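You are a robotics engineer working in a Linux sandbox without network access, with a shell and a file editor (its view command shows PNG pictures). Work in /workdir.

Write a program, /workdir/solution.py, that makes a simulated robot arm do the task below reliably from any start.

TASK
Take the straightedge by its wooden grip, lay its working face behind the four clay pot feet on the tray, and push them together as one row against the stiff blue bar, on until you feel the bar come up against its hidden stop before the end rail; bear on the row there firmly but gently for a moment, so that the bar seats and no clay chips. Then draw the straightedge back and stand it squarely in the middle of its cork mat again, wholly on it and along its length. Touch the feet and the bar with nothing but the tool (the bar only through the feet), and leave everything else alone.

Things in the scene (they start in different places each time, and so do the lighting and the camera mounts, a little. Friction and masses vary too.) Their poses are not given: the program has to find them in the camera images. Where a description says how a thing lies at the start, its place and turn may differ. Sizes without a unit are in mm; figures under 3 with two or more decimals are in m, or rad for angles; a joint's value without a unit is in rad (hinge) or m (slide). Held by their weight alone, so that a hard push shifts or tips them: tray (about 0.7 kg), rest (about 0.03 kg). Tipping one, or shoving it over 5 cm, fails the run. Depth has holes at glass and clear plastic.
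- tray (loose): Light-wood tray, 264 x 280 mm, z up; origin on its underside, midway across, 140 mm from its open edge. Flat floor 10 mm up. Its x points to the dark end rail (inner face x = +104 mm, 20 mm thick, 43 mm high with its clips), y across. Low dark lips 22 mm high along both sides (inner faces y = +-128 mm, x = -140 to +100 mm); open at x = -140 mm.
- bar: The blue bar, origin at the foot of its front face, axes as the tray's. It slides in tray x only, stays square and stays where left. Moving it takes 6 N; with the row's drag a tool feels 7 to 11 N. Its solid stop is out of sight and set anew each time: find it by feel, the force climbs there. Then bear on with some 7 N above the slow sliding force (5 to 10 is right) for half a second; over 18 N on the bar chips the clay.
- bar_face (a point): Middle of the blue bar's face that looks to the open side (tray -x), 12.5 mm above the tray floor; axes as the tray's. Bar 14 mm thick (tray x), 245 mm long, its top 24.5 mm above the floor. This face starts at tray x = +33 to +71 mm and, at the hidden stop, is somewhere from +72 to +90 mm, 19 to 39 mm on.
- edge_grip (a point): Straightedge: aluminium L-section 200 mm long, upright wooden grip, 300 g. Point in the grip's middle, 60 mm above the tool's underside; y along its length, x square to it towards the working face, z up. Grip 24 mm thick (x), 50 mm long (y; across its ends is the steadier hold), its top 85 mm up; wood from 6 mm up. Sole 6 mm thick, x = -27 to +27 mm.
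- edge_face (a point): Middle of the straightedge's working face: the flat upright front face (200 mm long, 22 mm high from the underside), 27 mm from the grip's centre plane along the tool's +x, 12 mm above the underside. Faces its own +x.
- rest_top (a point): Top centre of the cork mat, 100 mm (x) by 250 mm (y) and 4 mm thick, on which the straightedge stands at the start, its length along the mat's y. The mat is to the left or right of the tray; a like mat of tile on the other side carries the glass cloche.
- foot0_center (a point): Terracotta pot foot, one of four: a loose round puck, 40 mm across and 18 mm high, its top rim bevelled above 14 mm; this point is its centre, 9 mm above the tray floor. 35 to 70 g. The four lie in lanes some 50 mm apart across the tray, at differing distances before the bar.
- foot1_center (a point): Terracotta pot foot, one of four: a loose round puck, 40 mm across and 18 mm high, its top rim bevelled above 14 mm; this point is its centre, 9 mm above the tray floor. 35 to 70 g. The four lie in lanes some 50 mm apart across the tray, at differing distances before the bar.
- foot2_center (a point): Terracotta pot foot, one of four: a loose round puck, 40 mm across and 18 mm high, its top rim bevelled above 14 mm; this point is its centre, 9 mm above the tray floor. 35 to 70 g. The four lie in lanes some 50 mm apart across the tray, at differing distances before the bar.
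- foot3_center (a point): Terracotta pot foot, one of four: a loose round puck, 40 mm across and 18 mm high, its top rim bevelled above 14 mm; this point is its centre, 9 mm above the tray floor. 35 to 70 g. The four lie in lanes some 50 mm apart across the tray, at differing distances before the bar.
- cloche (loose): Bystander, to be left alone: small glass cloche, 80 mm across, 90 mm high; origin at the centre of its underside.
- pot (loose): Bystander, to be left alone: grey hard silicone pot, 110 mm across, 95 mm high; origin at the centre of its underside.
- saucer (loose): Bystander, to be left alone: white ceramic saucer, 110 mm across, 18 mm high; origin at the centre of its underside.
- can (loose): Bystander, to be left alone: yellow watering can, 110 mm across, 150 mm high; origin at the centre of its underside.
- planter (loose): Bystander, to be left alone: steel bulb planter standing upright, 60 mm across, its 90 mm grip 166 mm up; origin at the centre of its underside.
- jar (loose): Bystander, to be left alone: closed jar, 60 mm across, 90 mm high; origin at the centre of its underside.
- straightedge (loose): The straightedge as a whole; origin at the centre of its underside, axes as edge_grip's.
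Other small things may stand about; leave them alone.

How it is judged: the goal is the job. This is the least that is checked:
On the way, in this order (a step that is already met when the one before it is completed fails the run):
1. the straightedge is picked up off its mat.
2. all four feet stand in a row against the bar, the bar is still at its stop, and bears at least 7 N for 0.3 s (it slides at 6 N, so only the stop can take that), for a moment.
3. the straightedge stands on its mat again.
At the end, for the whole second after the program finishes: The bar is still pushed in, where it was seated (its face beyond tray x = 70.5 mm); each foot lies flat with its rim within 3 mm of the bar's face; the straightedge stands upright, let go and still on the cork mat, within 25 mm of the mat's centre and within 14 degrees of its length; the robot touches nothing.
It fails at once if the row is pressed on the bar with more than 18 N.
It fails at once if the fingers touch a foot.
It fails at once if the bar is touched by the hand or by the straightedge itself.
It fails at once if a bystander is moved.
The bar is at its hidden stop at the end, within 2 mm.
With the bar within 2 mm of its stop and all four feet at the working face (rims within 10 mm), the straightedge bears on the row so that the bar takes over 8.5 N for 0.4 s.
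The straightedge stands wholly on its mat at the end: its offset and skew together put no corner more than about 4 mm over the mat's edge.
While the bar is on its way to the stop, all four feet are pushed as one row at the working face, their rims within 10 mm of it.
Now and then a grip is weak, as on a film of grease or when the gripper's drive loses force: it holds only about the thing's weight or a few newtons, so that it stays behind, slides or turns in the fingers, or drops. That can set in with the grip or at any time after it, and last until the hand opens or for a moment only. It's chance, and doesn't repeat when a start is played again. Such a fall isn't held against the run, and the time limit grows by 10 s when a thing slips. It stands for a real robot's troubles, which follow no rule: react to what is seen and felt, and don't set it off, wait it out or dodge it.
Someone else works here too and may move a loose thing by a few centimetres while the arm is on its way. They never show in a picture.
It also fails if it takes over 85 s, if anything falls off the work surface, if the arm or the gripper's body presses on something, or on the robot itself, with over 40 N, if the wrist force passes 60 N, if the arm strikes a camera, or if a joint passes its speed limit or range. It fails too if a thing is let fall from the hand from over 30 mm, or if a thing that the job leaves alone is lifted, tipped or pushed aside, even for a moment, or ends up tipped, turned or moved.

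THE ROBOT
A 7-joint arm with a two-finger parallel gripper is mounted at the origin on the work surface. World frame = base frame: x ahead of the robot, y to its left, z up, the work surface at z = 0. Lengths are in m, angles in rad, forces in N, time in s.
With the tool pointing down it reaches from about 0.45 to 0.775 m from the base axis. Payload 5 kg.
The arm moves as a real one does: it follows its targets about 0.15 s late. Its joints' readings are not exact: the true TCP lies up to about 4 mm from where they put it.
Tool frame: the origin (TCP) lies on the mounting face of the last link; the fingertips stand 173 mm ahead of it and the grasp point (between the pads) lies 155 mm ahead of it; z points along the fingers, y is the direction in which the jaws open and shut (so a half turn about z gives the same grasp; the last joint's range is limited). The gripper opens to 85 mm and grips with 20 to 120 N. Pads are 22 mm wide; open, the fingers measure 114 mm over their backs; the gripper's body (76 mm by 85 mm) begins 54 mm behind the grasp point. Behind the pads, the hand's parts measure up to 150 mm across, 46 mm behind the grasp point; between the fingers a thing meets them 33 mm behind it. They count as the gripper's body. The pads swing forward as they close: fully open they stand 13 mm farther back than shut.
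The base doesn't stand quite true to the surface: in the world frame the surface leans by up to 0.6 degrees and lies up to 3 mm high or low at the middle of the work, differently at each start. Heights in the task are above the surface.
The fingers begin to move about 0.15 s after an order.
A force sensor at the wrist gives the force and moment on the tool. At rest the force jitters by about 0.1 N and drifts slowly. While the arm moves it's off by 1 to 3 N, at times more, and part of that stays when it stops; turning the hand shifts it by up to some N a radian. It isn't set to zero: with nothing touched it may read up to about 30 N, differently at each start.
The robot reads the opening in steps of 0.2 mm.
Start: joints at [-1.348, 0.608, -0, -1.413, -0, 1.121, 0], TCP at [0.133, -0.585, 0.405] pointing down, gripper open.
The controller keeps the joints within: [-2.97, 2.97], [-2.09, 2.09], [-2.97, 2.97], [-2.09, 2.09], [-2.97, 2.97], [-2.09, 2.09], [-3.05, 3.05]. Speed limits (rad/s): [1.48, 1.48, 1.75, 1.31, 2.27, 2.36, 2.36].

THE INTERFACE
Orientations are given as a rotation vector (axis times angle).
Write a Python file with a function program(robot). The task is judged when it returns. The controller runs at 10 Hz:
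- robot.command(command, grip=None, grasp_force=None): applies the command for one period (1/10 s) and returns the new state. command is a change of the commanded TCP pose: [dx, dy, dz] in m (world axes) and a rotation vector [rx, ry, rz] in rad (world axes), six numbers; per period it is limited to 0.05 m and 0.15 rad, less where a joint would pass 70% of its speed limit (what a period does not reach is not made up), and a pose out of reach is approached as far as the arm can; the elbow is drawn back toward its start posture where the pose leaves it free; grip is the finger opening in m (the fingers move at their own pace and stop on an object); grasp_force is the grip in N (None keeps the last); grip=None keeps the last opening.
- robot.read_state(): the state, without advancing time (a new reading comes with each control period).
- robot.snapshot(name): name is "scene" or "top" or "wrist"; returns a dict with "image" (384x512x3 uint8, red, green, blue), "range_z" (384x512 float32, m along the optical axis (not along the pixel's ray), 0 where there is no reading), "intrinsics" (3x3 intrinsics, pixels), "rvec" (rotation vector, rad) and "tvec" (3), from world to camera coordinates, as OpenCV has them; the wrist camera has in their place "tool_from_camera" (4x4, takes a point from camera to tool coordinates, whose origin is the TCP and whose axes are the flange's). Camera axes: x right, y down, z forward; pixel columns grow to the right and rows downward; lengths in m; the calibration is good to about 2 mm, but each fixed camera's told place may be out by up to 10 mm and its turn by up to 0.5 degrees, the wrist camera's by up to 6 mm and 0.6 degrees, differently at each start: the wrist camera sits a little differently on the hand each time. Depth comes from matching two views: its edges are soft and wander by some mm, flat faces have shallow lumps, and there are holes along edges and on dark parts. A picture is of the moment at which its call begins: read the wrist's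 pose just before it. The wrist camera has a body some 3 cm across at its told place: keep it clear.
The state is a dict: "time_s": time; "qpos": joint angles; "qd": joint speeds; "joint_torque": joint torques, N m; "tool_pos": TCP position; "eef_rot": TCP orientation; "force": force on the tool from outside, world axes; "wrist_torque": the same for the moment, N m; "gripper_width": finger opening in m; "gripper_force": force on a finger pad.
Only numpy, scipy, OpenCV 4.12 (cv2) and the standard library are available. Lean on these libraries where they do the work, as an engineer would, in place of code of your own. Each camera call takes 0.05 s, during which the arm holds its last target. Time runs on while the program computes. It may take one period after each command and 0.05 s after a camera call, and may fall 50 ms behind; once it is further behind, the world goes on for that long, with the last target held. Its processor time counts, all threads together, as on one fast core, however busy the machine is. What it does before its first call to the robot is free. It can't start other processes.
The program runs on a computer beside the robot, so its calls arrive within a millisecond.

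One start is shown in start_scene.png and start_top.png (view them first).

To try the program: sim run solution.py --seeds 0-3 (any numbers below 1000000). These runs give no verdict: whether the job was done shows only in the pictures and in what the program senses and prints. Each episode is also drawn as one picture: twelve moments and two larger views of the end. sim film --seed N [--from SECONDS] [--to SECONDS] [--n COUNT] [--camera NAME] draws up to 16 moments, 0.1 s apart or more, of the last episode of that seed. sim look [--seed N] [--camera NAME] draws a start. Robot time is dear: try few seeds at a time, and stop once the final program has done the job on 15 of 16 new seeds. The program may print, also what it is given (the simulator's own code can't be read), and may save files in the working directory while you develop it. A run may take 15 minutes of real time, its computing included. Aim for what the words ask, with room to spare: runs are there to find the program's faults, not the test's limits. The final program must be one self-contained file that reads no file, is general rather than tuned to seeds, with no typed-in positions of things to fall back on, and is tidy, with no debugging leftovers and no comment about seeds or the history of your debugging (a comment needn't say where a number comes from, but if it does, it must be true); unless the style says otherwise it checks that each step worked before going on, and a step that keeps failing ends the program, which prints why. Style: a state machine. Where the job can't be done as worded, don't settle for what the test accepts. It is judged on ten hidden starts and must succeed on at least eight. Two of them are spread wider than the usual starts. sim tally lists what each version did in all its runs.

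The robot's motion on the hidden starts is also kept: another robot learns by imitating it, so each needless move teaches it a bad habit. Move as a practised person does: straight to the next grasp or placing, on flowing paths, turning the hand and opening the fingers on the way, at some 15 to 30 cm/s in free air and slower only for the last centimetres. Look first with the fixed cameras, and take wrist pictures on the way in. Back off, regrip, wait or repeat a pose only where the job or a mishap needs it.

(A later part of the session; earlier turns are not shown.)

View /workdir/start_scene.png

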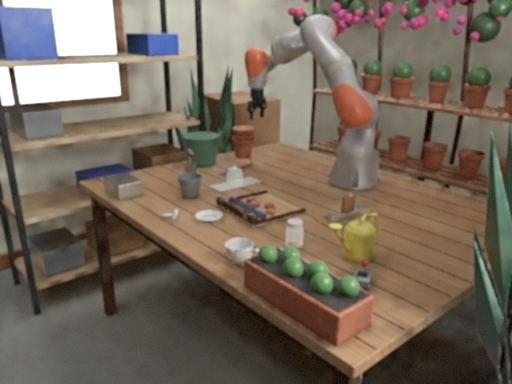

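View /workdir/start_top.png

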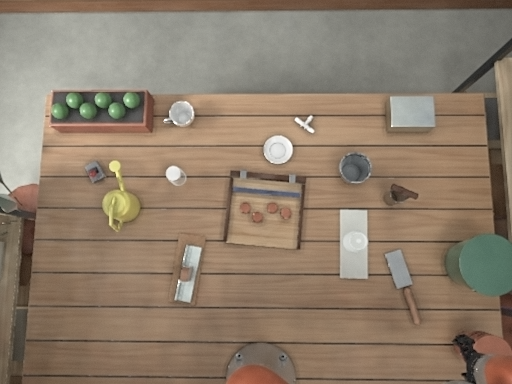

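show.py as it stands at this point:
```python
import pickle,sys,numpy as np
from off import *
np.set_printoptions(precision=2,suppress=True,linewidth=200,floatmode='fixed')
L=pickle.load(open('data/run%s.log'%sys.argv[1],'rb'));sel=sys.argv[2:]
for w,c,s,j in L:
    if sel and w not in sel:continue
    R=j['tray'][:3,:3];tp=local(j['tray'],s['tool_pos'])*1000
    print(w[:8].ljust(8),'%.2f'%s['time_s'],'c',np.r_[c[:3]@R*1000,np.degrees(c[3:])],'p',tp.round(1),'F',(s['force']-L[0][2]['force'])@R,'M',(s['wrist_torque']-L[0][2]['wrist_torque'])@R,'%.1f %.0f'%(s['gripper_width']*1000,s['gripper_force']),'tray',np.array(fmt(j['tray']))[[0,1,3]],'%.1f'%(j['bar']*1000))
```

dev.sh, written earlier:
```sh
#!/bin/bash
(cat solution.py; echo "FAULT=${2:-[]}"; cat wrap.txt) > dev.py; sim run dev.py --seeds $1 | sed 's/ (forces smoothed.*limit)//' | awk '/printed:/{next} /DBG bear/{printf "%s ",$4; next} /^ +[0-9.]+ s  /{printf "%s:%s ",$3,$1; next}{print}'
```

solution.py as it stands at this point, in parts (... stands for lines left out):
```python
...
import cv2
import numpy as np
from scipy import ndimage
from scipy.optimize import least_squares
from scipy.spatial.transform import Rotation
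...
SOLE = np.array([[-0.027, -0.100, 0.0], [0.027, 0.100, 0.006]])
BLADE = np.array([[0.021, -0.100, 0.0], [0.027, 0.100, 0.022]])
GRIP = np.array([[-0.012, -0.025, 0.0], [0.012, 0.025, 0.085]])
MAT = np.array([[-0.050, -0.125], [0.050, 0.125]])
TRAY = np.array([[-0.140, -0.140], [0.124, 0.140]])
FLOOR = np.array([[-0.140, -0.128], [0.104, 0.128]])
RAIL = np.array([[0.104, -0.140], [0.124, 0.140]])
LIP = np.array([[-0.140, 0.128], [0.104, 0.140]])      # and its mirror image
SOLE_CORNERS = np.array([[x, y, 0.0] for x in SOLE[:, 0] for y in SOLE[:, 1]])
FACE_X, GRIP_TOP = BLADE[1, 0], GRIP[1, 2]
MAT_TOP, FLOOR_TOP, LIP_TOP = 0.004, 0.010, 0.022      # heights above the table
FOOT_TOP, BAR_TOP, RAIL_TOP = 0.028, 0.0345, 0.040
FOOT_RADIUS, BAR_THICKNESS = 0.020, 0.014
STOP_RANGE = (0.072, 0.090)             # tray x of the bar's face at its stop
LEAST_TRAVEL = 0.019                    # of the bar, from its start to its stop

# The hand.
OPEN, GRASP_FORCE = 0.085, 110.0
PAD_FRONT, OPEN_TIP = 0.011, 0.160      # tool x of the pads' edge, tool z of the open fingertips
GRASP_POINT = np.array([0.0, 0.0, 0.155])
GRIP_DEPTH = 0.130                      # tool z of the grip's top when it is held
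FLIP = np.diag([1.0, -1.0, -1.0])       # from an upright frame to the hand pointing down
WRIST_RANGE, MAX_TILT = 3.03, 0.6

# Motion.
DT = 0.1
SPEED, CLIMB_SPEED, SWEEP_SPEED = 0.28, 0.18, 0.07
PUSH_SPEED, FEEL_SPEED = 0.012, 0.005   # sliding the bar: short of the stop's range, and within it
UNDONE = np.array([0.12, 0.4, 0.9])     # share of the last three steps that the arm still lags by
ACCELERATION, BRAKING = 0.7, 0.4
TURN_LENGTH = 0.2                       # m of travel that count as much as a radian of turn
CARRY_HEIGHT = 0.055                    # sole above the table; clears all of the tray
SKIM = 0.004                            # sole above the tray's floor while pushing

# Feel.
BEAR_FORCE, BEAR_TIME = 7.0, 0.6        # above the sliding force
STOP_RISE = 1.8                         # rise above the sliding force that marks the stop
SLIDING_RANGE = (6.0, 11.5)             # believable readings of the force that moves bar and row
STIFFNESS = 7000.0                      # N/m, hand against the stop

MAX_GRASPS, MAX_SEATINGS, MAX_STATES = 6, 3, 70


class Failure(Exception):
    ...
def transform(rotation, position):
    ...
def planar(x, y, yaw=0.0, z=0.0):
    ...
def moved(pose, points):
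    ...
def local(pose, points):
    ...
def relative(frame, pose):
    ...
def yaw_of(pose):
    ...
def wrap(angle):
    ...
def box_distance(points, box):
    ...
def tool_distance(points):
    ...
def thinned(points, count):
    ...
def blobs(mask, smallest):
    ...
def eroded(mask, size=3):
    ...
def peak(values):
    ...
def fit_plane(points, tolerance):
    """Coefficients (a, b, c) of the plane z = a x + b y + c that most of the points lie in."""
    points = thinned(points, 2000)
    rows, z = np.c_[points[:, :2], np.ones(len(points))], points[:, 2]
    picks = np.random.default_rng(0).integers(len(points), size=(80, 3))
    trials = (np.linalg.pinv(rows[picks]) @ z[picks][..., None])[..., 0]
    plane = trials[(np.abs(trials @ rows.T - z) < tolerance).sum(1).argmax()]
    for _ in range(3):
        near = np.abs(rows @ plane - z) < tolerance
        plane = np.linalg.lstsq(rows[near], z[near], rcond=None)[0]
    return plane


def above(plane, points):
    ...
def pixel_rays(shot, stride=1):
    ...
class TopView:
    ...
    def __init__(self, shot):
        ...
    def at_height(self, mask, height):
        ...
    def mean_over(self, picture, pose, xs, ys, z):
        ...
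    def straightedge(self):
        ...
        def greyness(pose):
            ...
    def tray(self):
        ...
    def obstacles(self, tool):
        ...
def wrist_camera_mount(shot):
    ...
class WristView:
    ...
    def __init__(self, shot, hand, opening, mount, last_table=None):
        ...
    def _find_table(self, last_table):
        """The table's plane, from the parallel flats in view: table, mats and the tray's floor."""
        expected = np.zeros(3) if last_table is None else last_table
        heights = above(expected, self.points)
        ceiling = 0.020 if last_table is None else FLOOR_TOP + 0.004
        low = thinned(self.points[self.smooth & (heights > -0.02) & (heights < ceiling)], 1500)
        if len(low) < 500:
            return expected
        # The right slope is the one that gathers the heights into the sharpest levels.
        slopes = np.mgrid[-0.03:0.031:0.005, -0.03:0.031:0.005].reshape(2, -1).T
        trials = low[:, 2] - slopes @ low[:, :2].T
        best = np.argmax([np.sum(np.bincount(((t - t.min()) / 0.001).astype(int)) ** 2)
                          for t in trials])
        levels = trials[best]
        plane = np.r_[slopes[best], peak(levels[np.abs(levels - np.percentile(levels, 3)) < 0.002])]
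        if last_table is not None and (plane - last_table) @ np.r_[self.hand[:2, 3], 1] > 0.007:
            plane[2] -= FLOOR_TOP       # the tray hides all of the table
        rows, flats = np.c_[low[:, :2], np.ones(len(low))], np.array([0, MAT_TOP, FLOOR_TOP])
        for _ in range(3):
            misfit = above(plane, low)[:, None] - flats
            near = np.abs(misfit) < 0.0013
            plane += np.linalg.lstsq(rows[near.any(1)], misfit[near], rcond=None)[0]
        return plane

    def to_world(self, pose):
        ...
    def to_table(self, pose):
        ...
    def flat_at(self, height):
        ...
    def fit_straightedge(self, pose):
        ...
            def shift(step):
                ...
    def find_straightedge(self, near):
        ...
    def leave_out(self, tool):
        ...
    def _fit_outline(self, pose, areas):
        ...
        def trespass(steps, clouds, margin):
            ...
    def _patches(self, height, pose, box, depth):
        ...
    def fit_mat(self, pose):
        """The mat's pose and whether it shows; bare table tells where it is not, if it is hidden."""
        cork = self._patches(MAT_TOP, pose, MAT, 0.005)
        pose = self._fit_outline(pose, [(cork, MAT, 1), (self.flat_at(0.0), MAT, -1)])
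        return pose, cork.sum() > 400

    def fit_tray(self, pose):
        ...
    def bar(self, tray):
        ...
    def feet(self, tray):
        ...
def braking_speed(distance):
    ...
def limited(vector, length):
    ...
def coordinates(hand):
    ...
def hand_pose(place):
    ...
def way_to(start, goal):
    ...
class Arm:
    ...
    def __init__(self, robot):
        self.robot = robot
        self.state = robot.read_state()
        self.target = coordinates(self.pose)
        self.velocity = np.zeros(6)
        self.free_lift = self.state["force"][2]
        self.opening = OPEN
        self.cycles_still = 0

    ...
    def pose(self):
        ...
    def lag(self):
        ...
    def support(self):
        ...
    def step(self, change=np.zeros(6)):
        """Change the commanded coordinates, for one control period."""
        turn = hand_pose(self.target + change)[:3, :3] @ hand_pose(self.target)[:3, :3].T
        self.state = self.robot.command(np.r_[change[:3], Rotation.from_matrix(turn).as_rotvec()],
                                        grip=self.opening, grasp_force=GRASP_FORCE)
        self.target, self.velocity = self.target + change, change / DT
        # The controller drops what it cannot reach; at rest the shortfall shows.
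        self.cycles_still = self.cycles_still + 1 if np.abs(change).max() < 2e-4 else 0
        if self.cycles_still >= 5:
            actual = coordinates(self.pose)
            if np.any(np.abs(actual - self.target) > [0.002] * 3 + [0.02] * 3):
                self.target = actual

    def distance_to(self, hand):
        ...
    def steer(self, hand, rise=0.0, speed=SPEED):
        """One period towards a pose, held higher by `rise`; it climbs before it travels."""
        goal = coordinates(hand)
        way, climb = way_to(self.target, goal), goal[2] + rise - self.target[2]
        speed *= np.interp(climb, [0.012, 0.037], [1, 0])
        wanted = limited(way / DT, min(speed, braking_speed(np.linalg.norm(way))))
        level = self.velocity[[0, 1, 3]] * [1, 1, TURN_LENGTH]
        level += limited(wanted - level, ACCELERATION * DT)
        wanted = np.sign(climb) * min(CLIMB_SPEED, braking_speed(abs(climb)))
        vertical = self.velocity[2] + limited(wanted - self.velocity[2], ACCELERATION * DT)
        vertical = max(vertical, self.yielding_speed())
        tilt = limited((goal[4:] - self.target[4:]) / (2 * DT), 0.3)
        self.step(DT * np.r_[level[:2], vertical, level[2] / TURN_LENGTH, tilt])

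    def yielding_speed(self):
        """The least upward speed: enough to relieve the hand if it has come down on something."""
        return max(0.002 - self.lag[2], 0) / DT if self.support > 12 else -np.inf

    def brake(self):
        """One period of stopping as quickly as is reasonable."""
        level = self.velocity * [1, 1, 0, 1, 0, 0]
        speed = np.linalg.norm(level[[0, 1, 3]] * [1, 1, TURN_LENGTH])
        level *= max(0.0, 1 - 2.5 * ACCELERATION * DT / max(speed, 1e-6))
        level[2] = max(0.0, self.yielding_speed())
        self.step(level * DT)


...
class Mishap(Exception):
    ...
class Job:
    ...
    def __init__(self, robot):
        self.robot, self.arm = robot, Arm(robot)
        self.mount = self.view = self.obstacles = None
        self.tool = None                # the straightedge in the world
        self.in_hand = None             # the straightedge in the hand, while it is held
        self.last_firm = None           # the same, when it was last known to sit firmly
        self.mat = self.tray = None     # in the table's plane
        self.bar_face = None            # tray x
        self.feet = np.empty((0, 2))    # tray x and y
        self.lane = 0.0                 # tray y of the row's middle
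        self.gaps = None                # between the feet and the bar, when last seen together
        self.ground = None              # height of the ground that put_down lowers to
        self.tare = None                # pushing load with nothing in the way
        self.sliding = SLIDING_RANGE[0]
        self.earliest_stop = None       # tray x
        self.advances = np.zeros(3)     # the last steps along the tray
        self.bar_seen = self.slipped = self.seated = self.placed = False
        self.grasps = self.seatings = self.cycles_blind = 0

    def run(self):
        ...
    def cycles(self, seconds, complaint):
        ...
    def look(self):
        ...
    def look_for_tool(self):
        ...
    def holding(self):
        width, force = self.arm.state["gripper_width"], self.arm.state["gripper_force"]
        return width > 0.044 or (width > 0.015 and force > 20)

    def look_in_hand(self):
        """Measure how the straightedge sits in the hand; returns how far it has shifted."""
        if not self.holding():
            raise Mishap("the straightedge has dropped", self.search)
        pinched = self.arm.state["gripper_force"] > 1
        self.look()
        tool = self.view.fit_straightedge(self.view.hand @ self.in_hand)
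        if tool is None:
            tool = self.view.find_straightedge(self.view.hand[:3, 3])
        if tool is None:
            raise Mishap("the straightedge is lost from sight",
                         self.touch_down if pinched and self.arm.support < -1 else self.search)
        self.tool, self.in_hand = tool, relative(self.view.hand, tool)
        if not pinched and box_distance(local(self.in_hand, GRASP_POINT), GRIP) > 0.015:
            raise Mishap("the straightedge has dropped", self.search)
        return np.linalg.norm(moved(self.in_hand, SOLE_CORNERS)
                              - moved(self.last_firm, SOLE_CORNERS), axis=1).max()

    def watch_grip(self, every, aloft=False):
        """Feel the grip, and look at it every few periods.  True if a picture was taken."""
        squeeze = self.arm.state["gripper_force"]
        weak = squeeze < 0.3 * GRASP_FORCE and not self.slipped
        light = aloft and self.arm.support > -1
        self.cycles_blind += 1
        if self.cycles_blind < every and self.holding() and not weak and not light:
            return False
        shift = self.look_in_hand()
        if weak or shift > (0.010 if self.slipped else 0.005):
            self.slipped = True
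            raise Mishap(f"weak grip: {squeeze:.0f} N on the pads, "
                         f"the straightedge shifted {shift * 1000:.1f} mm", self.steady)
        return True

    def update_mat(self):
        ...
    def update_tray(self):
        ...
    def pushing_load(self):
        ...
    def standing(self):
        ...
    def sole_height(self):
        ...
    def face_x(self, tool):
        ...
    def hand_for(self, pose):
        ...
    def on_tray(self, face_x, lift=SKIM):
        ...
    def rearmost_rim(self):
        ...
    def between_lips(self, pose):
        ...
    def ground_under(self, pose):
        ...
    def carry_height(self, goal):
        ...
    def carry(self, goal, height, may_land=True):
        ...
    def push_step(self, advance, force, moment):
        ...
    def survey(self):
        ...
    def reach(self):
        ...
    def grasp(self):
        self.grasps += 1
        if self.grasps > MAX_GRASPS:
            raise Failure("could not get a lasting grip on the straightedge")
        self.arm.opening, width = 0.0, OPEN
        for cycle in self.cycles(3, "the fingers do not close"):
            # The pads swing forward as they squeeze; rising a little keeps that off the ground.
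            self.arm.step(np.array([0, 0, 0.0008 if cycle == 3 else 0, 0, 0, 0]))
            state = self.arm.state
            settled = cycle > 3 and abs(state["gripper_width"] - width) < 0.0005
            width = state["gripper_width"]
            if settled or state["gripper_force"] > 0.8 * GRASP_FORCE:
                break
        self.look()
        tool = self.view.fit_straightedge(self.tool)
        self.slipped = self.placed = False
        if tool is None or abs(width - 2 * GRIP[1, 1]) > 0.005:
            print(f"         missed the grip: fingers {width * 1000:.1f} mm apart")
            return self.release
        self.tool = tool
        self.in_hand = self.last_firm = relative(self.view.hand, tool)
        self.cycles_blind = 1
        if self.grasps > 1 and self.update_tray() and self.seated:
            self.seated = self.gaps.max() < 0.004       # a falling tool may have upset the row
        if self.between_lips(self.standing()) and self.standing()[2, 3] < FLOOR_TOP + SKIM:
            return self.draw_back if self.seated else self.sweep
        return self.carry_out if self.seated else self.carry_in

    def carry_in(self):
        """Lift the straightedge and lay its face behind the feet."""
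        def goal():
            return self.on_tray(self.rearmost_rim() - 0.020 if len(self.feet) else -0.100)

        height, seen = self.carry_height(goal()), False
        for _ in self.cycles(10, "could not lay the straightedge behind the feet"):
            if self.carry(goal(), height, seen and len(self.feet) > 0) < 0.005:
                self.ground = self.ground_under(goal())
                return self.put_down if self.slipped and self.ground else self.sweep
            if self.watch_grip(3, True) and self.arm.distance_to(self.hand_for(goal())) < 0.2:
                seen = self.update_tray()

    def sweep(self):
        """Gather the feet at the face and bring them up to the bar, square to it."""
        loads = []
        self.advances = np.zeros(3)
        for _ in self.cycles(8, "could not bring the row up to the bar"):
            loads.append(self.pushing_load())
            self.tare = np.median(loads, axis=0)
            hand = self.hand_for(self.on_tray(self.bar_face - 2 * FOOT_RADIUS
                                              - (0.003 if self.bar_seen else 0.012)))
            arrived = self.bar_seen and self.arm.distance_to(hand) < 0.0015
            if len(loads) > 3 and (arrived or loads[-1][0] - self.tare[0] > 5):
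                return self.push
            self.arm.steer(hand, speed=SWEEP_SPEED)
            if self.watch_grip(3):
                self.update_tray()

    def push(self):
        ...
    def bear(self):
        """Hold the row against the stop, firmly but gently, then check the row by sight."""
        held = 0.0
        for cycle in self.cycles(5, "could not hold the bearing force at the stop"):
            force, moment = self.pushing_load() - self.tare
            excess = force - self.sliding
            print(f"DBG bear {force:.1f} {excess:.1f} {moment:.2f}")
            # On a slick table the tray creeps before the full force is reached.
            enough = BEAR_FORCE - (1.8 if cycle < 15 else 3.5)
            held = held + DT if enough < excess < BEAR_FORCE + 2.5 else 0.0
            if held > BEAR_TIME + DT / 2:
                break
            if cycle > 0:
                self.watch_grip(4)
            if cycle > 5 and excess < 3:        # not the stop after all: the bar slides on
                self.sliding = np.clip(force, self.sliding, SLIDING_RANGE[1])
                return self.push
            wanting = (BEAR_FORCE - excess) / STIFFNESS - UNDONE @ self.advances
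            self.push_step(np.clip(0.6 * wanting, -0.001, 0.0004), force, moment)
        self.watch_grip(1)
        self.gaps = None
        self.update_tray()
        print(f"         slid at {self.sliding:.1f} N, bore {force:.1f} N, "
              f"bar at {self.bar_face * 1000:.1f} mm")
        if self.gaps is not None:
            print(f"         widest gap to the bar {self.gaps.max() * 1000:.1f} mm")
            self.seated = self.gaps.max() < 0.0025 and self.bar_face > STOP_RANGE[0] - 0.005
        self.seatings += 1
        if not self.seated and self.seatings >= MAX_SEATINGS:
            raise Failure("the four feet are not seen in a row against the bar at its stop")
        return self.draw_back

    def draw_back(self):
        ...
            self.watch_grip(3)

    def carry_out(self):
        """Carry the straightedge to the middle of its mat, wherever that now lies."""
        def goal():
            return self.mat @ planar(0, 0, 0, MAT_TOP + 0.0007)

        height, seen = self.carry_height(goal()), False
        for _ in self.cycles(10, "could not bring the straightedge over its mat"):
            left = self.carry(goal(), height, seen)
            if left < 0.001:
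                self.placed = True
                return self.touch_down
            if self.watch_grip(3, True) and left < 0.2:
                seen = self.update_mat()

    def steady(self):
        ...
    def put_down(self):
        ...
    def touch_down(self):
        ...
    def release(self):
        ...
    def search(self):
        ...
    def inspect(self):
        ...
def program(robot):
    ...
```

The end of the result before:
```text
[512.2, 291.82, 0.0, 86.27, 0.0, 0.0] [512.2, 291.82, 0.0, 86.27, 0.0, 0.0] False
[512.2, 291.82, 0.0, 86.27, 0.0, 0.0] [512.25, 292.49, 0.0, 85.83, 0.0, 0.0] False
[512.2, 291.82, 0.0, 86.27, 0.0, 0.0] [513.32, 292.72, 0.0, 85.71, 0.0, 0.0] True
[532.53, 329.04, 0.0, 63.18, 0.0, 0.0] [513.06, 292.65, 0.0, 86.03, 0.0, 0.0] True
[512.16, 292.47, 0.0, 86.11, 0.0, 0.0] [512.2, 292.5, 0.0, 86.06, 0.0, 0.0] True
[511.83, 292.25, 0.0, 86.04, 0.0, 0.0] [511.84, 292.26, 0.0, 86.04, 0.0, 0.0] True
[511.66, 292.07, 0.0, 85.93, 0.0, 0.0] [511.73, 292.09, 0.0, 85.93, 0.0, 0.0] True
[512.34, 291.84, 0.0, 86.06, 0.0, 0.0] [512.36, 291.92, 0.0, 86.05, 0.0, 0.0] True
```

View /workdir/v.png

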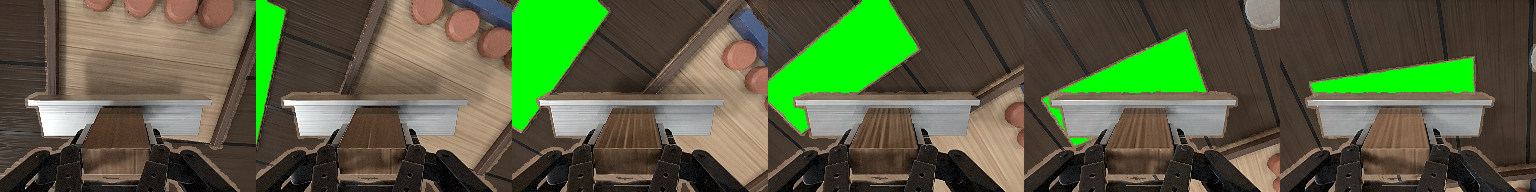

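```bash
cd /workdir; python3 - <<'E'
s=open('solution.py').read()
def rep(a,b):
    global s
    assert s.count(a)==1,(a,s.count(a)); s=s.replace(a,b)
rep('''            print(f"DBG bear {force:.1f} {excess:.1f} {moment:.2f}")\n''','')
rep('''                seen = self.update_mat()
''','''                before = self.mat
                seen = self.update_mat() or (seen and np.abs(self.mat - before)[:, 3].max() < 0.01)
''')
rep('''        if not pinched and box_distance(local(self.in_hand, GRASP_POINT), GRIP) > 0.015:''','''        if not pinched and box_distance(local(self.in_hand, GRASP_POINT), GRIP) > 0.015:''')
rep('''        """The mat's pose and whether it shows; bare table tells where it is not, if it is hidden."""''','''        """The mat's pose and whether it shows; if hidden, bare table tells where it is not."""''')
open('solution.py','w').write(s)
E
awk 'length>100' solution.py; ./dev.sh 8-9 "[('carry_in',7,1,.0508),('carry_in',24,1,.0508),('sweep',8,1,.0508),('carry_out',6,1,.0508),('carry_out',20,1,.0508)]"
```

```text
seed 8: stopped at 29.66 s: the force at the wrist passed 60 N (29.66 s)
  peaks: {'wrist_N': 79.42, 'joint_speed': 0.44}
survey:0.0 reach:0.0 grasp:5.5 carry_in:6.0     FAULT carry_in
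             weak grip: 0 N on the pads, the straightedge shifted 4.6 mm
steady:6.9 release:7.0 reach:7.4 grasp:8.6 carry_in:9.1     FAULT carry_in
sweep:11.1              weak grip: 110 N on the pads, the straightedge shifted 11.2 mm
steady:11.2 put_down:11.7 touch_down:11.8 release:12.6 reach:12.8 grasp:13.6 sweep:14.1     FAULT sweep
             weak grip: 0 N on the pads, the straightedge shifted 3.9 mm
steady:15.1 put_down:15.5 touch_down:15.7 release:16.4 reach:16.7 grasp:17.3 sweep:17.8 push:18.4 bear:23.7              slid at 7.2 N, bore 14.4 N, bar at 74.9 mm
             widest gap to the bar -0.2 mm
draw_back:24.5 carry_out:25.0     FAULT carry_out
             weak grip: 0 N on the pads, the straightedge shifted 4.7 mm
steady:25.8 release:25.9 reach:26.3 grasp:27.4 carry_out:27.9     FAULT carry_out
             weak grip: 0 N on the pads, the straightedge shifted 4.8 mm
steady:29.6 seed 9: stopped at 12.56 s: the force at the wrist passed 60 N (12.56 s)
  peaks: {'wrist_N': 60.33, 'joint_speed': 0.26}
survey:0.0 reach:0.0 grasp:6.2 carry_in:6.8     FAULT carry_in
             weak grip: 0 N on the pads, the straightedge shifted 11.0 mm
steady:7.7              the straightedge has dropped
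search:7.8 reach:8.3 grasp:9.9 carry_in:10.4     FAULT carry_in
             weak grip: 0 N on the pads, the straightedge shifted 4.9 mm
steady:12.4 seed 8 drawn, picture: /workdir/pics/film_31_8.png
seed 9 drawn, picture: /workdir/pics/film_31_9.png
2 run
```

```bash
cd /workdir; python3 - <<'E'
s=open('solution.py').read()
def rep(a,b):
    global s
    assert s.count(a)==1,(a,s.count(a)); s=s.replace(a,b)
rep("OPEN, GRASP_FORCE = 0.085, 110.0\n","""OPEN = 0.085
CARRY_GRIP = 22.0                       # N; light, so that a jammed tool slides in the fingers
PUSH_GRIP = 110.0                       # N; the row's force would otherwise turn the tool
""")
rep("grasp_force=GRASP_FORCE","grasp_force=self.squeeze")
rep("        self.opening = OPEN\n        self.cycles_still","        self.opening, self.squeeze = OPEN, CARRY_GRIP\n        self.cycles_still")
rep("0.3 * GRASP_FORCE","0.3 * CARRY_GRIP")
rep("0.8 * GRASP_FORCE","0.8 * CARRY_GRIP")
rep("force > 20)","force > CARRY_GRIP / 2)")
rep("self.arm.opening, width = 0.0, OPEN","self.arm.opening, self.arm.squeeze, width = 0.0, CARRY_GRIP, OPEN")
rep("        self.advances = np.zeros(3)\n        for","        self.advances, self.arm.squeeze = np.zeros(3), PUSH_GRIP\n        for")
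rep('''        height, seen = self.carry_height(goal()), False
        for _ in self.cycles(10, "could not bring the s''','''        height, seen = self.carry_height(goal()), False
        self.arm.squeeze = CARRY_GRIP
        for _ in self.cycles(10, "could not bring the s''')
rep('''        for _ in range(3):
            self.arm.brake()
''','''        self.arm.squeeze = CARRY_GRIP
        for cycle in range(3):
            self.arm.brake(halt_descent=cycle == 0)
''')
rep("    def brake(self):","    def brake(self, halt_descent=False):")
rep("level[2] = max(0.0, self.yielding_speed())","level[2] = max(0.0, self.yielding_speed(), -self.lag[2] / DT if halt_descent else 0.0)")
rep('''        vertical = self.velocity[2] + limited(wanted - self.velocity[2], ACCELERATION * DT)
''','''        if self.opening < OPEN:
            wanted = max(wanted, -LANDING_SPEED)
        vertical = self.velocity[2] + limited(wanted - self.velocity[2], ACCELERATION * DT)
''')
rep("SPEED, CLIMB_SPEED, SWEEP_SPEED = 0.28, 0.18, 0.07","SPEED, CLIMB_SPEED, LANDING_SPEED, SWEEP_SPEED = 0.28, 0.18, 0.09, 0.07")
open('solution.py','w').write(s)
E
./dev.sh 8-9 "[('carry_in',7,1,.0508),('carry_in',24,1,.0508),('sweep',8,1,.0508),('carry_out',6,1,.0508),('carry_out',20,1,.0508)]"; ./dev.sh 10-10
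```

```text
seed 8: ran (34.82 s, 0.07 s of it while the program computed)
  peaks: {'wrist_N': 40.31, 'joint_speed': 0.44}
survey:0.0 reach:0.0 grasp:5.5 carry_in:6.0     FAULT carry_in
             weak grip: 0 N on the pads, the straightedge shifted 9.4 mm
steady:6.9 release:7.0 reach:7.4 grasp:8.6 carry_in:9.1     FAULT carry_in
sweep:11.1              weak grip: 107 N on the pads, the straightedge shifted 12.1 mm
steady:11.2 put_down:11.7 touch_down:11.8 release:12.6 reach:12.8 grasp:13.6 sweep:14.1     FAULT sweep
             weak grip: 0 N on the pads, the straightedge shifted 4.2 mm
steady:15.1 put_down:15.5 release:15.7 reach:16.0 grasp:16.5 sweep:17.0 push:17.6 bear:22.8              slid at 7.4 N, bore 14.5 N, bar at 75.0 mm
             widest gap to the bar -0.0 mm
draw_back:23.7 carry_out:24.2     FAULT carry_out
             weak grip: 0 N on the pads, the straightedge shifted 4.9 mm
steady:25.0 release:25.1 reach:25.5 grasp:26.7 carry_out:27.2     FAULT carry_out
             weak grip: 0 N on the pads, the straightedge shifted 9.3 mm
steady:28.9 release:29.0 reach:29.4 grasp:30.4 carry_out:30.9 touch_down:31.9 release:32.4 inspect:32.7              0.4 mm off the mat's centre, skew -0.0 deg, corners 23.0 mm inside
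    done
    data/run17821934 t=33.5
seed 9: ran (36.02 s, 0.07 s of it while the program computed)
  peaks: {'wrist_N': 14.73, 'joint_speed': 0.46}
survey:0.0 reach:0.0 grasp:6.2 carry_in:6.8     FAULT carry_in
             weak grip: 0 N on the pads, the straightedge shifted 9.9 mm
steady:7.7              the straightedge has dropped
search:7.8 reach:8.3 grasp:9.9 carry_in:10.4     FAULT carry_in
             weak grip: 0 N on the pads, the straightedge shifted 9.9 mm
steady:12.4 release:12.6 reach:12.9 grasp:13.9 sweep:14.5     FAULT sweep
             weak grip: 0 N on the pads, the straightedge shifted 6.2 mm
steady:15.6 put_down:16.1 release:16.2 reach:16.6 grasp:17.1 sweep:17.6 push:18.4 bear:21.8              slid at 6.7 N, bore 13.9 N, bar at 86.1 mm
             widest gap to the bar 0.5 mm
draw_back:22.6 carry_out:23.1     FAULT carry_out
             weak grip: 0 N on the pads, the straightedge shifted 5.2 mm
steady:23.9              the straightedge has dropped
search:24.0 reach:24.5 grasp:26.1 carry_out:26.6     FAULT carry_out
             weak grip: 0 N on the pads, the straightedge shifted 10.0 mm
steady:28.2              the straightedge has dropped
search:28.4 reach:28.9 grasp:30.4 carry_out:30.9 touch_down:32.9 release:33.6 inspect:33.9              0.3 mm off the mat's centre, skew 0.0 deg, corners 22.7 mm inside
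    done
    data/run17828608 t=34.6
seed 8 drawn, picture: /workdir/pics/film_33_8.png
seed 9 drawn, picture: /workdir/pics/film_33_9.png
2 run
seed 10: ran (23.4 s)
  peaks: {'wrist_N': 15.74, 'joint_speed': 0.51}
survey:0.0 reach:0.0 grasp:4.0 carry_in:4.5 sweep:7.7 push:9.2 bear:15.7              slid at 7.7 N, bore 15.0 N, bar at 87.3 mm
             widest gap to the bar -0.7 mm
draw_back:16.4 carry_out:16.9 touch_down:20.4 release:21.1 inspect:21.4              0.3 mm off the mat's centre, skew 0.0 deg, corners 22.6 mm inside
    done
    data/run17883292 t=22.1
seed 10 drawn, picture: /workdir/pics/film_34_10.png
1 run
```

```bash
cd /workdir; cat > fin.sh <<'E'
#!/bin/bash
sim run solution.py --seeds $1 | sed 's/ (forces smoothed.*limit)//' | awk '/printed:|drawn/{next} /^ +[0-9.]+ s  /{printf "%s:%s ",$3,$1; next}{print}' | tr -s ' '
E
chmod +x fin.sh; ./fin.sh 100-107; ls -t pics | head -8
```

```text
seed 100: ran (26.8 s)
 peaks: {'wrist_N': 15.04, 'joint_speed': 0.47}
survey:0.0 reach:0.0 grasp:6.3 carry_in:6.9 sweep:11.0 push:12.8 bear:18.5 slid at 7.3 N, bore 14.3 N, bar at 89.5 mm
 widest gap to the bar 0.3 mm
draw_back:19.4 carry_out:19.9 touch_down:23.9 release:24.4 inspect:24.8 0.2 mm off the mat's centre, skew -0.1 deg, corners 22.8 mm inside
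 done: the row is seated and the straightedge is back on its mat
seed 101: ran (21.6 s)
 peaks: {'wrist_N': 14.82, 'joint_speed': 0.52}
survey:0.0 reach:0.0 grasp:4.0 carry_in:4.5 sweep:7.0 push:8.3 bear:14.5 slid at 7.0 N, bore 13.7 N, bar at 79.4 mm
 widest gap to the bar 0.1 mm
draw_back:15.4 carry_out:15.9 touch_down:18.6 release:19.2 inspect:19.6 0.4 mm off the mat's centre, skew -0.4 deg, corners 22.0 mm inside
 done: the row is seated and the straightedge is back on its mat
seed 102: ran (23.95 s)
 peaks: {'wrist_N': 15.02, 'joint_speed': 0.51}
survey:0.0 reach:0.0 grasp:4.0 carry_in:4.5 weak grip: 33 N on the pads, the straightedge shifted 7.2 mm
steady:5.5 carry_in:6.0 put_down:8.1 touch_down:8.2 release:9.1 reach:9.4 grasp:10.1 sweep:10.7 push:12.2 bear:16.9 slid at 7.3 N, bore 14.4 N, bar at 74.9 mm
 widest gap to the bar -0.0 mm
draw_back:17.7 carry_out:18.2 touch_down:21.2 release:21.6 inspect:21.9 0.2 mm off the mat's centre, skew 0.1 deg, corners 22.6 mm inside
 done: the row is seated and the straightedge is back on its mat
seed 103: ran (23.05 s)
 peaks: {'wrist_N': 14.13, 'joint_speed': 0.42}
survey:0.0 reach:0.0 grasp:5.5 carry_in:6.0 sweep:9.0 push:10.6 bear:14.4 slid at 7.0 N, bore 13.7 N, bar at 72.9 mm
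 widest gap to the bar -0.5 mm
draw_back:16.8 carry_out:17.3 touch_down:20.2 release:20.7 inspect:21.0 0.2 mm off the mat's centre, skew -0.1 deg, corners 22.7 mm inside
 done: the row is seated and the straightedge is back on its mat
seed 104: ran (22.45 s)
 peaks: {'wrist_N': 15.73, 'joint_speed': 0.41}
survey:0.0 reach:0.0 grasp:5.8 carry_in:6.3 sweep:9.2 push:10.8 bear:15.4 slid at 7.8 N, bore 14.6 N, bar at 77.0 mm
 widest gap to the bar -0.5 mm
draw_back:16.2 carry_out:16.7 touch_down:19.6 release:20.1 inspect:20.4 0.3 mm off the mat's centre, skew -0.2 deg, corners 22.7 mm inside
 done: the row is seated and the straightedge is back on its mat
seed 105: ran (19.75 s)
 peaks: {'wrist_N': 14.59, 'joint_speed': 0.53}
survey:0.0 reach:0.0 grasp:3.9 carry_in:4.3 sweep:7.0 push:8.6 bear:12.7 slid at 7.1 N, bore 14.0 N, bar at 83.1 mm
 widest gap to the bar 0.3 mm
draw_back:13.5 carry_out:14.0 touch_down:16.8 release:17.4 inspect:17.7 0.0 mm off the mat's centre, skew -0.0 deg, corners 23.0 mm inside
 done: the row is seated and the straightedge is back on its mat
seed 106: ran (22.95 s)
 peaks: {'wrist_N': 15.11, 'joint_speed': 0.41}
survey:0.0 reach:0.0 grasp:5.5 carry_in:6.0 sweep:9.0 push:10.5 bear:15.9 slid at 7.6 N, bore 14.7 N, bar at 76.9 mm
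 widest gap to the bar 0.9 mm
draw_back:16.7 carry_out:17.2 touch_down:20.2 release:20.6 inspect:20.9 0.3 mm off the mat's centre, skew 0.1 deg, corners 22.5 mm inside
 done: the row is seated and the straightedge is back on its mat
seed 107: ran (21.4 s)
 peaks: {'wrist_N': 15.23, 'joint_speed': 0.53}
survey:0.0 reach:0.0 grasp:4.0 carry_in:4.5 sweep:7.2 push:9.0 bear:14.4 slid at 7.4 N, bore 14.3 N, bar at 88.5 mm
 widest gap to the bar -0.8 mm
draw_back:15.2 carry_out:15.7 touch_down:18.4 release:19.1 inspect:19.4 0.4 mm off the mat's centre, skew -0.1 deg, corners 22.7 mm inside
 done: the row is seated and the straightedge is back on its mat
8 run
film_42_107.png
film_42_106.png
film_42_105.png
film_42_104.png
film_42_103.png
film_42_102.png
film_42_101.png
film_42_100.png
```

```bash
cd /workdir; ./dev.sh 103-103 | tee o.txt | tail -8; n=$(grep -o 'run[0-9]\+' o.txt | tr -d run); python3 show.py $n push bear | tail -32 | cut -c1-140; python3 -c "
import cv2,numpy as np
I=[cv2.imread('pics/film_42_%d.png'%s)[675:] for s in range(100,108)]
I=[np.hstack([cv2.resize(i[:,:600],(400,300)),cv2.resize(i[120:320,740:1007],(400,300))]) for i in I]
cv2.imwrite('v.png',np.vstack([np.hstack(I[k:k+2]) for k in range(0,8,2)]))"
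```

View /workdir/v.png

```text
  peaks: {'wrist_N': 14.12, 'joint_speed': 0.42}
survey:0.0 reach:0.0 grasp:5.5 carry_in:6.0 sweep:9.0 push:10.6 bear:14.4              slid at 7.1 N, bore 10.7 N, bar at 72.8 mm
             widest gap to the bar -0.2 mm
draw_back:16.8 carry_out:17.3 touch_down:20.2 release:20.7 inspect:21.0              0.1 mm off the mat's centre, skew 0.1 deg, corners 22.7 mm inside
    done
    data/run18114820 t=21.8
seed 103 drawn, picture: /workdir/pics/film_43_103.png
1 run
push     13.35 c [ 0.50  0.00  0.00 -0.00  0.00  0.00] p [  3.30  -3.30 223.60] F [-6.80  2.12 -2.41] M [-0.12  1.18  0.02] 48.9 114 tray [6
push     13.45 c [ 0.50  0.00  0.00 -0.00 -0.00  0.00] p [  3.70  -3.30 223.60] F [-6.75  1.90 -2.65] M [-0.11  1.19  0.02] 48.9 114 tray [6
push     13.55 c [ 0.50  0.00  0.00 -0.00  0.00 -0.00] p [  4.10  -3.30 223.60] F [-6.84  2.18 -2.30] M [-0.10  1.19  0.03] 48.9 114 tray [6
push     13.65 c [ 0.50  0.00  0.00  0.00 -0.00  0.00] p [  4.60  -3.30 223.60] F [-6.77  1.94 -2.45] M [-0.12  1.18  0.01] 48.9 114 tray [6
push     13.80 c [ 0.50  0.00  0.00 -0.00  0.00 -0.00] p [  5.30  -3.30 223.60] F [-6.81  2.17 -2.63] M [-0.12  1.19  0.01] 48.9 114 tray [6
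push     13.90 c [ 0.50  0.00  0.00  0.00  0.00 -0.00] p [  5.70  -3.30 223.60] F [-6.84  1.80 -2.52] M [-0.10  1.19  0.01] 48.9 114 tray [6
push     14.00 c [ 0.50  0.00  0.00  0.00 -0.00 -0.00] p [  6.10  -3.30 223.60] F [-6.97  2.27 -2.22] M [-0.11  1.21  0.04] 48.9 114 tray [6
push     14.10 c [ 0.50  0.00  0.00  0.00 -0.00  0.00] p [  6.60  -3.30 223.60] F [-6.84  2.18 -2.21] M [-0.10  1.20  0.02] 48.9 114 tray [6
push     14.25 c [ 0.50  0.00  0.00 -0.00 -0.00 -0.00] p [  7.30  -3.30 223.60] F [-6.91  2.01 -2.37] M [-0.10  1.21  0.01] 48.9 114 tray [6
push     14.35 c [ 0.50  0.00  0.00  0.00  0.00 -0.00] p [  7.70  -3.30 223.60] F [-7.27  2.48 -2.02] M [-0.10  1.34  0.00] 48.9 114 tray [6
push     14.45 c [ 0.50  0.00  0.00 -0.00 -0.00 -0.00] p [  8.00  -3.30 223.60] F [-10.27   2.05  -1.20] M [-0.15  2.04 -0.06] 48.9 114 tray
bear     14.55 c [-0.11 -0.00 -0.00 -0.00  0.00 -0.01] p [  8.30  -3.30 223.50] F [-12.43   2.09  -1.04] M [-0.17  2.59 -0.09] 48.9 114 tray
bear     14.65 c [ 0.04  0.00  0.00  0.00 -0.00 -0.01] p [  8.40  -3.40 223.50] F [-13.31   2.01  -0.61] M [-0.15  2.70 -0.07] 48.9 114 tray
bear     14.80 c [ 0.03  0.00  0.00 -0.00  0.00 -0.01] p [  8.40  -3.40 223.50] F [-13.44   2.14  -0.34] M [-0.12  2.80 -0.05] 48.9 114 tray
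bear     14.90 c [ 0.03  0.00  0.00  0.00 -0.00 -0.01] p [  8.40  -3.40 223.50] F [-13.77   2.05   0.01] M [-0.09  2.85 -0.02] 48.9 114 tray
bear     15.00 c [-0.01 -0.00 -0.00 -0.00  0.00 -0.00] p [  8.50  -3.30 223.50] F [-10.75   1.94  -3.18] M [-0.14  2.24  0.02] 48.9 114 tray
bear     15.10 c [ 0.27  0.00  0.00 -0.00  0.00 -0.00] p [  8.60  -3.30 223.50] F [-11.20   2.01  -2.67] M [-0.13  2.37  0.03] 48.9 114 tray
bear     15.25 c [0.09 0.00 0.00 0.00 0.00 0.00] p [  8.70  -3.30 223.50] F [-13.17   2.20  -1.04] M [-0.12  2.75  0.01] 48.9 114 tray [603.
bear     15.35 c [-0.04 -0.00 -0.00 -0.00 -0.00 -0.00] p [  8.80  -3.40 223.50] F [-12.75   1.92  -1.94] M [-0.11  2.66  0.03] 48.9 114 tray
bear     15.45 c [0.09 0.00 0.00 0.00 0.00 0.00] p [  8.90  -3.30 223.50] F [-11.21   1.85  -3.03] M [-0.15  2.31  0.04] 48.9 114 tray [603.
bear     15.55 c [ 0.20  0.00  0.00 -0.00 -0.00  0.00] p [  9.00  -3.30 223.50] F [-11.75   2.08  -2.54] M [-0.13  2.46  0.02] 48.9 114 tray
bear     15.70 c [ 0.07  0.00  0.00 -0.00 -0.00 -0.00] p [  9.10  -3.30 223.50] F [-12.97   2.34  -1.11] M [-0.11  2.75  0.00] 48.9 114 tray
bear     15.80 c [-0.00 -0.00 -0.00 -0.00  0.00 -0.00] p [  9.10  -3.40 223.50] F [-13.68   2.14  -0.49] M [-0.12  2.87  0.01] 48.9 114 tray
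bear     15.90 c [-0.00 -0.00 -0.00  0.00 -0.00 -0.00] p [  9.20  -3.30 223.50] F [-10.83   2.14  -3.31] M [-0.12  2.22  0.05] 48.9 114 tray
bear     16.00 c [ 0.27  0.00  0.00 -0.00  0.00  0.00] p [  9.30  -3.30 223.50] F [-11.31   1.94  -2.56] M [-0.12  2.36  0.06] 48.9 114 tray
bear     16.15 c [ 0.09  0.00  0.00 -0.00  0.00  0.00] p [  9.40  -3.30 223.50] F [-13.02   2.07  -1.22] M [-0.12  2.73  0.02] 48.9 114 tray
bear     16.25 c [-0.03 -0.00 -0.00  0.00  0.00  0.00] p [  9.50  -3.40 223.50] F [-13.70   2.44  -0.67] M [-0.12  2.86 -0.01] 48.9 114 tray
bear     16.35 c [ 0.00  0.00  0.00  0.00 -0.00 -0.00] p [  9.60  -3.30 223.50] F [-10.56   1.82  -3.01] M [-0.14  2.23  0.03] 48.9 114 tray
bear     16.45 c [ 0.30  0.00  0.00  0.00 -0.00  0.00] p [  9.60  -3.30 223.50] F [-11.55   1.76  -2.70] M [-0.15  2.37  0.03] 48.9 114 tray
bear     16.60 c [ 0.05  0.00  0.00  0.00 -0.00  0.00] p [  9.70  -3.30 223.50] F [-12.96   1.97  -1.30] M [-0.12  2.74  0.01] 48.9 114 tray
bear     16.70 c [-0.01 -0.00 -0.00 -0.00  0.00 -0.00] p [  9.80  -3.40 223.50] F [-13.64   2.08  -0.76] M [-0.10  2.86 -0.00] 48.9 114 tray
bear     16.80 c [ 0.00  0.00  0.00  0.00 -0.00 -0.00] p [  9.90  -3.30 223.50] F [-10.68   2.00  -3.14] M [-0.13  2.21  0.05] 48.9 114 tray
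```

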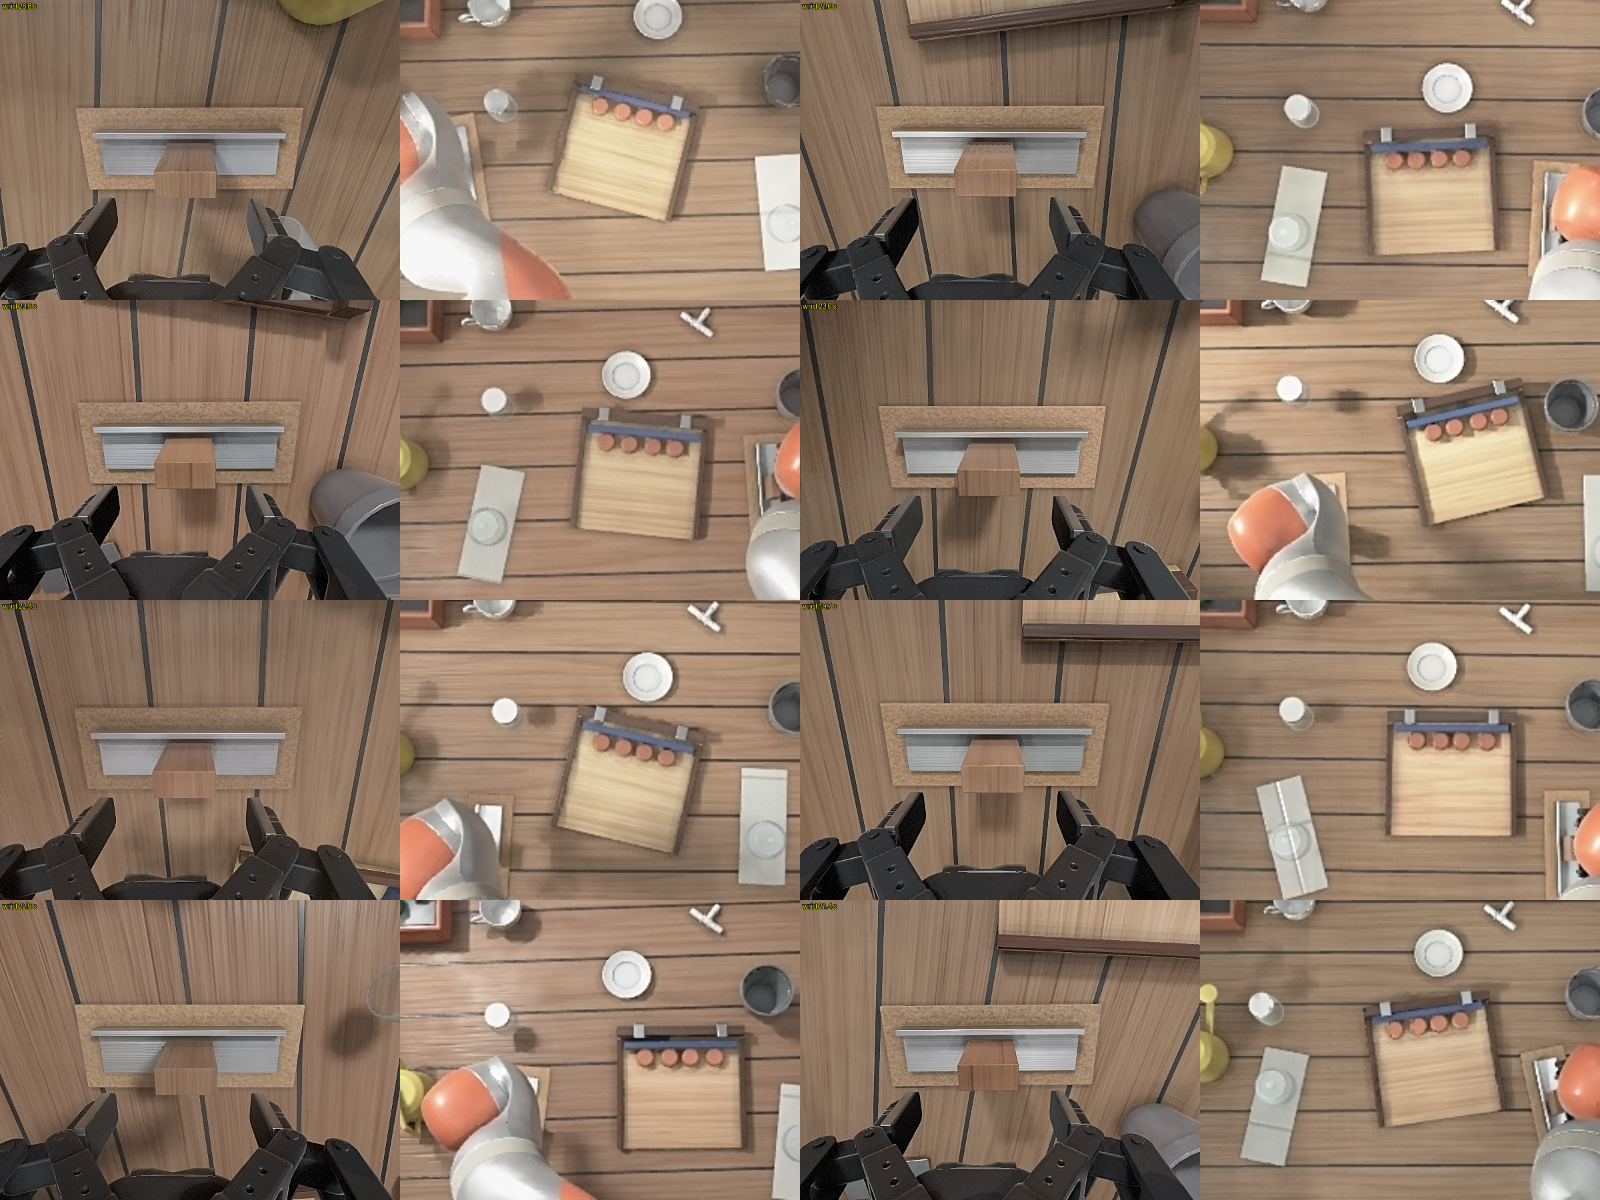

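```bash
cd /workdir; python3 - <<'E'
s=open('solution.py').read()
def rep(a,b):
    global s
    assert s.count(a)==1,(a,s.count(a)); s=s.replace(a,b)
def cut(a,b,new):
    global s
    i=s.index(a);j=s.index(b,i);s=s[:i]+new+s[j:]
cut("        held = 0.0\n","        self.watch_grip(1)\n",'''        aim, held, recent = BEAR_FORCE, 0.0, []
        for cycle in self.cycles(6, "could not hold the bearing force at the stop"):
            force, moment = self.pushing_load() - self.tare
            excess = force - self.sliding
            recent = recent[-5:] + [excess]
            # On a slick table the whole tray gives way, by jerks or creeping: stay below that.
            if excess < max(recent) - 1.5 or (cycle > 12 and not held):
                aim = np.clip(max(recent) - 0.9, LEAST_BEAR_FORCE, aim)
            held = held + DT if min(5.0, aim - 0.7) < excess < BEAR_FORCE + 2.5 else 0.0
            if held > BEAR_TIME + DT / 2:
                break
            if cycle > 0:
                self.watch_grip(4)
            if cycle > 5 and max(recent) < 3:   # not the stop after all: the bar slides on
                self.sliding = np.clip(force, self.sliding, SLIDING_RANGE[1])
                return self.push
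            wanting = (aim - excess) / STIFFNESS - UNDONE @ self.advances
            self.push_step(np.clip(0.6 * wanting, -0.001, 0.0004), force, moment)
''')
rep("BEAR_FORCE, BEAR_TIME = 7.0, 0.6        # above the sliding force","BEAR_FORCE, BEAR_TIME = 7.0, 0.6        # above the sliding force\nLEAST_BEAR_FORCE = 4.2                  # if the tray will not stand more")
rep('''        if self.gaps is not None:
            print''','''        if excess < 5:
            print("         the tray gave way before the full bearing force was reached")
        if self.gaps is not None:
            print''')
open('solution.py','w').write(s)
E
./fin.sh 103-103; ./fin.sh 200-207
```

```text
seed 103: ran (22.15 s)
 peaks: {'wrist_N': 14.0, 'joint_speed': 0.42}
survey:0.0 reach:0.0 grasp:5.5 carry_in:6.0 sweep:9.0 push:10.6 bear:14.4 slid at 7.0 N, bore 12.9 N, bar at 73.0 mm
 widest gap to the bar -0.3 mm
draw_back:15.9 carry_out:16.4 touch_down:19.3 release:19.8 inspect:20.1 0.1 mm off the mat's centre, skew -0.3 deg, corners 22.4 mm inside
 done: the row is seated and the straightedge is back on its mat
1 run
seed 200: ran (23.7 s)
 peaks: {'wrist_N': 15.28, 'joint_speed': 0.48}
survey:0.0 reach:0.0 grasp:6.2 carry_in:6.8 sweep:10.3 push:12.0 bear:15.8 slid at 7.7 N, bore 14.8 N, bar at 77.4 mm
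 widest gap to the bar -0.5 mm
draw_back:16.8 carry_out:17.2 touch_down:20.9 release:21.4 inspect:21.6 0.3 mm off the mat's centre, skew 0.1 deg, corners 22.6 mm inside
 done: the row is seated and the straightedge is back on its mat
seed 201: ran (25.65 s)
 peaks: {'wrist_N': 13.36, 'joint_speed': 0.29}
survey:0.0 reach:0.0 grasp:6.2 carry_in:6.8 weak grip: 24 N on the pads, the straightedge shifted 6.5 mm
steady:7.0 release:7.2 reach:7.5 grasp:8.3 carry_in:8.8 sweep:12.1 push:13.3 stopped: felt no stop where the bar should have met it
seed 202: ran (19.95 s)
 peaks: {'wrist_N': 14.92, 'joint_speed': 0.52}
survey:0.0 reach:0.0 grasp:4.0 carry_in:4.5 sweep:7.2 push:8.7 bear:13.2 slid at 7.1 N, bore 14.1 N, bar at 84.8 mm
 widest gap to the bar 0.0 mm
draw_back:13.9 carry_out:14.4 touch_down:17.1 release:17.6 inspect:17.9 0.2 mm off the mat's centre, skew -0.1 deg, corners 22.6 mm inside
 done: the row is seated and the straightedge is back on its mat
seed 203: ran (22.7 s)
 peaks: {'wrist_N': 15.01, 'joint_speed': 0.4}
survey:0.0 reach:0.0 grasp:6.0 carry_in:6.5 sweep:9.5 push:10.8 bear:15.3 slid at 7.0 N, bore 14.0 N, bar at 75.8 mm
 widest gap to the bar 0.2 mm
draw_back:16.2 carry_out:16.7 touch_down:19.9 release:20.4 inspect:20.6 0.4 mm off the mat's centre, skew 0.2 deg, corners 22.5 mm inside
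 done: the row is seated and the straightedge is back on its mat
seed 204: ran (22.4 s)
 peaks: {'wrist_N': 15.11, 'joint_speed': 0.39}
survey:0.0 reach:0.0 grasp:6.2 carry_in:6.7 sweep:9.3 push:10.5 bear:15.2 slid at 7.9 N, bore 14.6 N, bar at 82.9 mm
 widest gap to the bar 0.1 mm
draw_back:16.1 carry_out:16.6 touch_down:19.4 release:20.1 inspect:20.4 0.6 mm off the mat's centre, skew -0.2 deg, corners 22.1 mm inside
 done: the row is seated and the straightedge is back on its mat
seed 205: ran (24.2 s)
 peaks: {'wrist_N': 15.03, 'joint_speed': 0.41}
survey:0.0 reach:0.0 grasp:6.0 carry_in:6.5 sweep:9.6 push:11.2 bear:16.9 slid at 7.4 N, bore 14.2 N, bar at 79.4 mm
 widest gap to the bar -0.6 mm
draw_back:17.6 carry_out:18.1 touch_down:21.1 release:21.9 inspect:22.1 0.7 mm off the mat's centre, skew -0.1 deg, corners 22.2 mm inside
 done: the row is seated and the straightedge is back on its mat
seed 206: ran (22.65 s)
 peaks: {'wrist_N': 14.48, 'joint_speed': 0.53}
survey:0.0 reach:0.0 grasp:4.2 carry_in:4.8 sweep:7.7 push:9.2 bear:15.5 slid at 7.4 N, bore 14.2 N, bar at 83.4 mm
 widest gap to the bar -0.2 mm
draw_back:16.4 carry_out:16.9 touch_down:19.8 release:20.3 inspect:20.6 0.2 mm off the mat's centre, skew -0.1 deg, corners 22.6 mm inside
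 done: the row is seated and the straightedge is back on its mat
seed 207: ran (20.4 s)
 peaks: {'wrist_N': 15.3, 'joint_speed': 0.48}
survey:0.0 reach:0.0 grasp:4.0 carry_in:4.5 sweep:7.2 push:8.6 bear:13.4 slid at 7.2 N, bore 13.9 N, bar at 75.8 mm
 widest gap to the bar -0.3 mm
draw_back:14.2 carry_out:14.7 touch_down:17.4 release:18.1 inspect:18.4 0.5 mm off the mat's centre, skew -0.0 deg, corners 22.5 mm inside
 done: the row is seated and the straightedge is back on its mat
8 run
```

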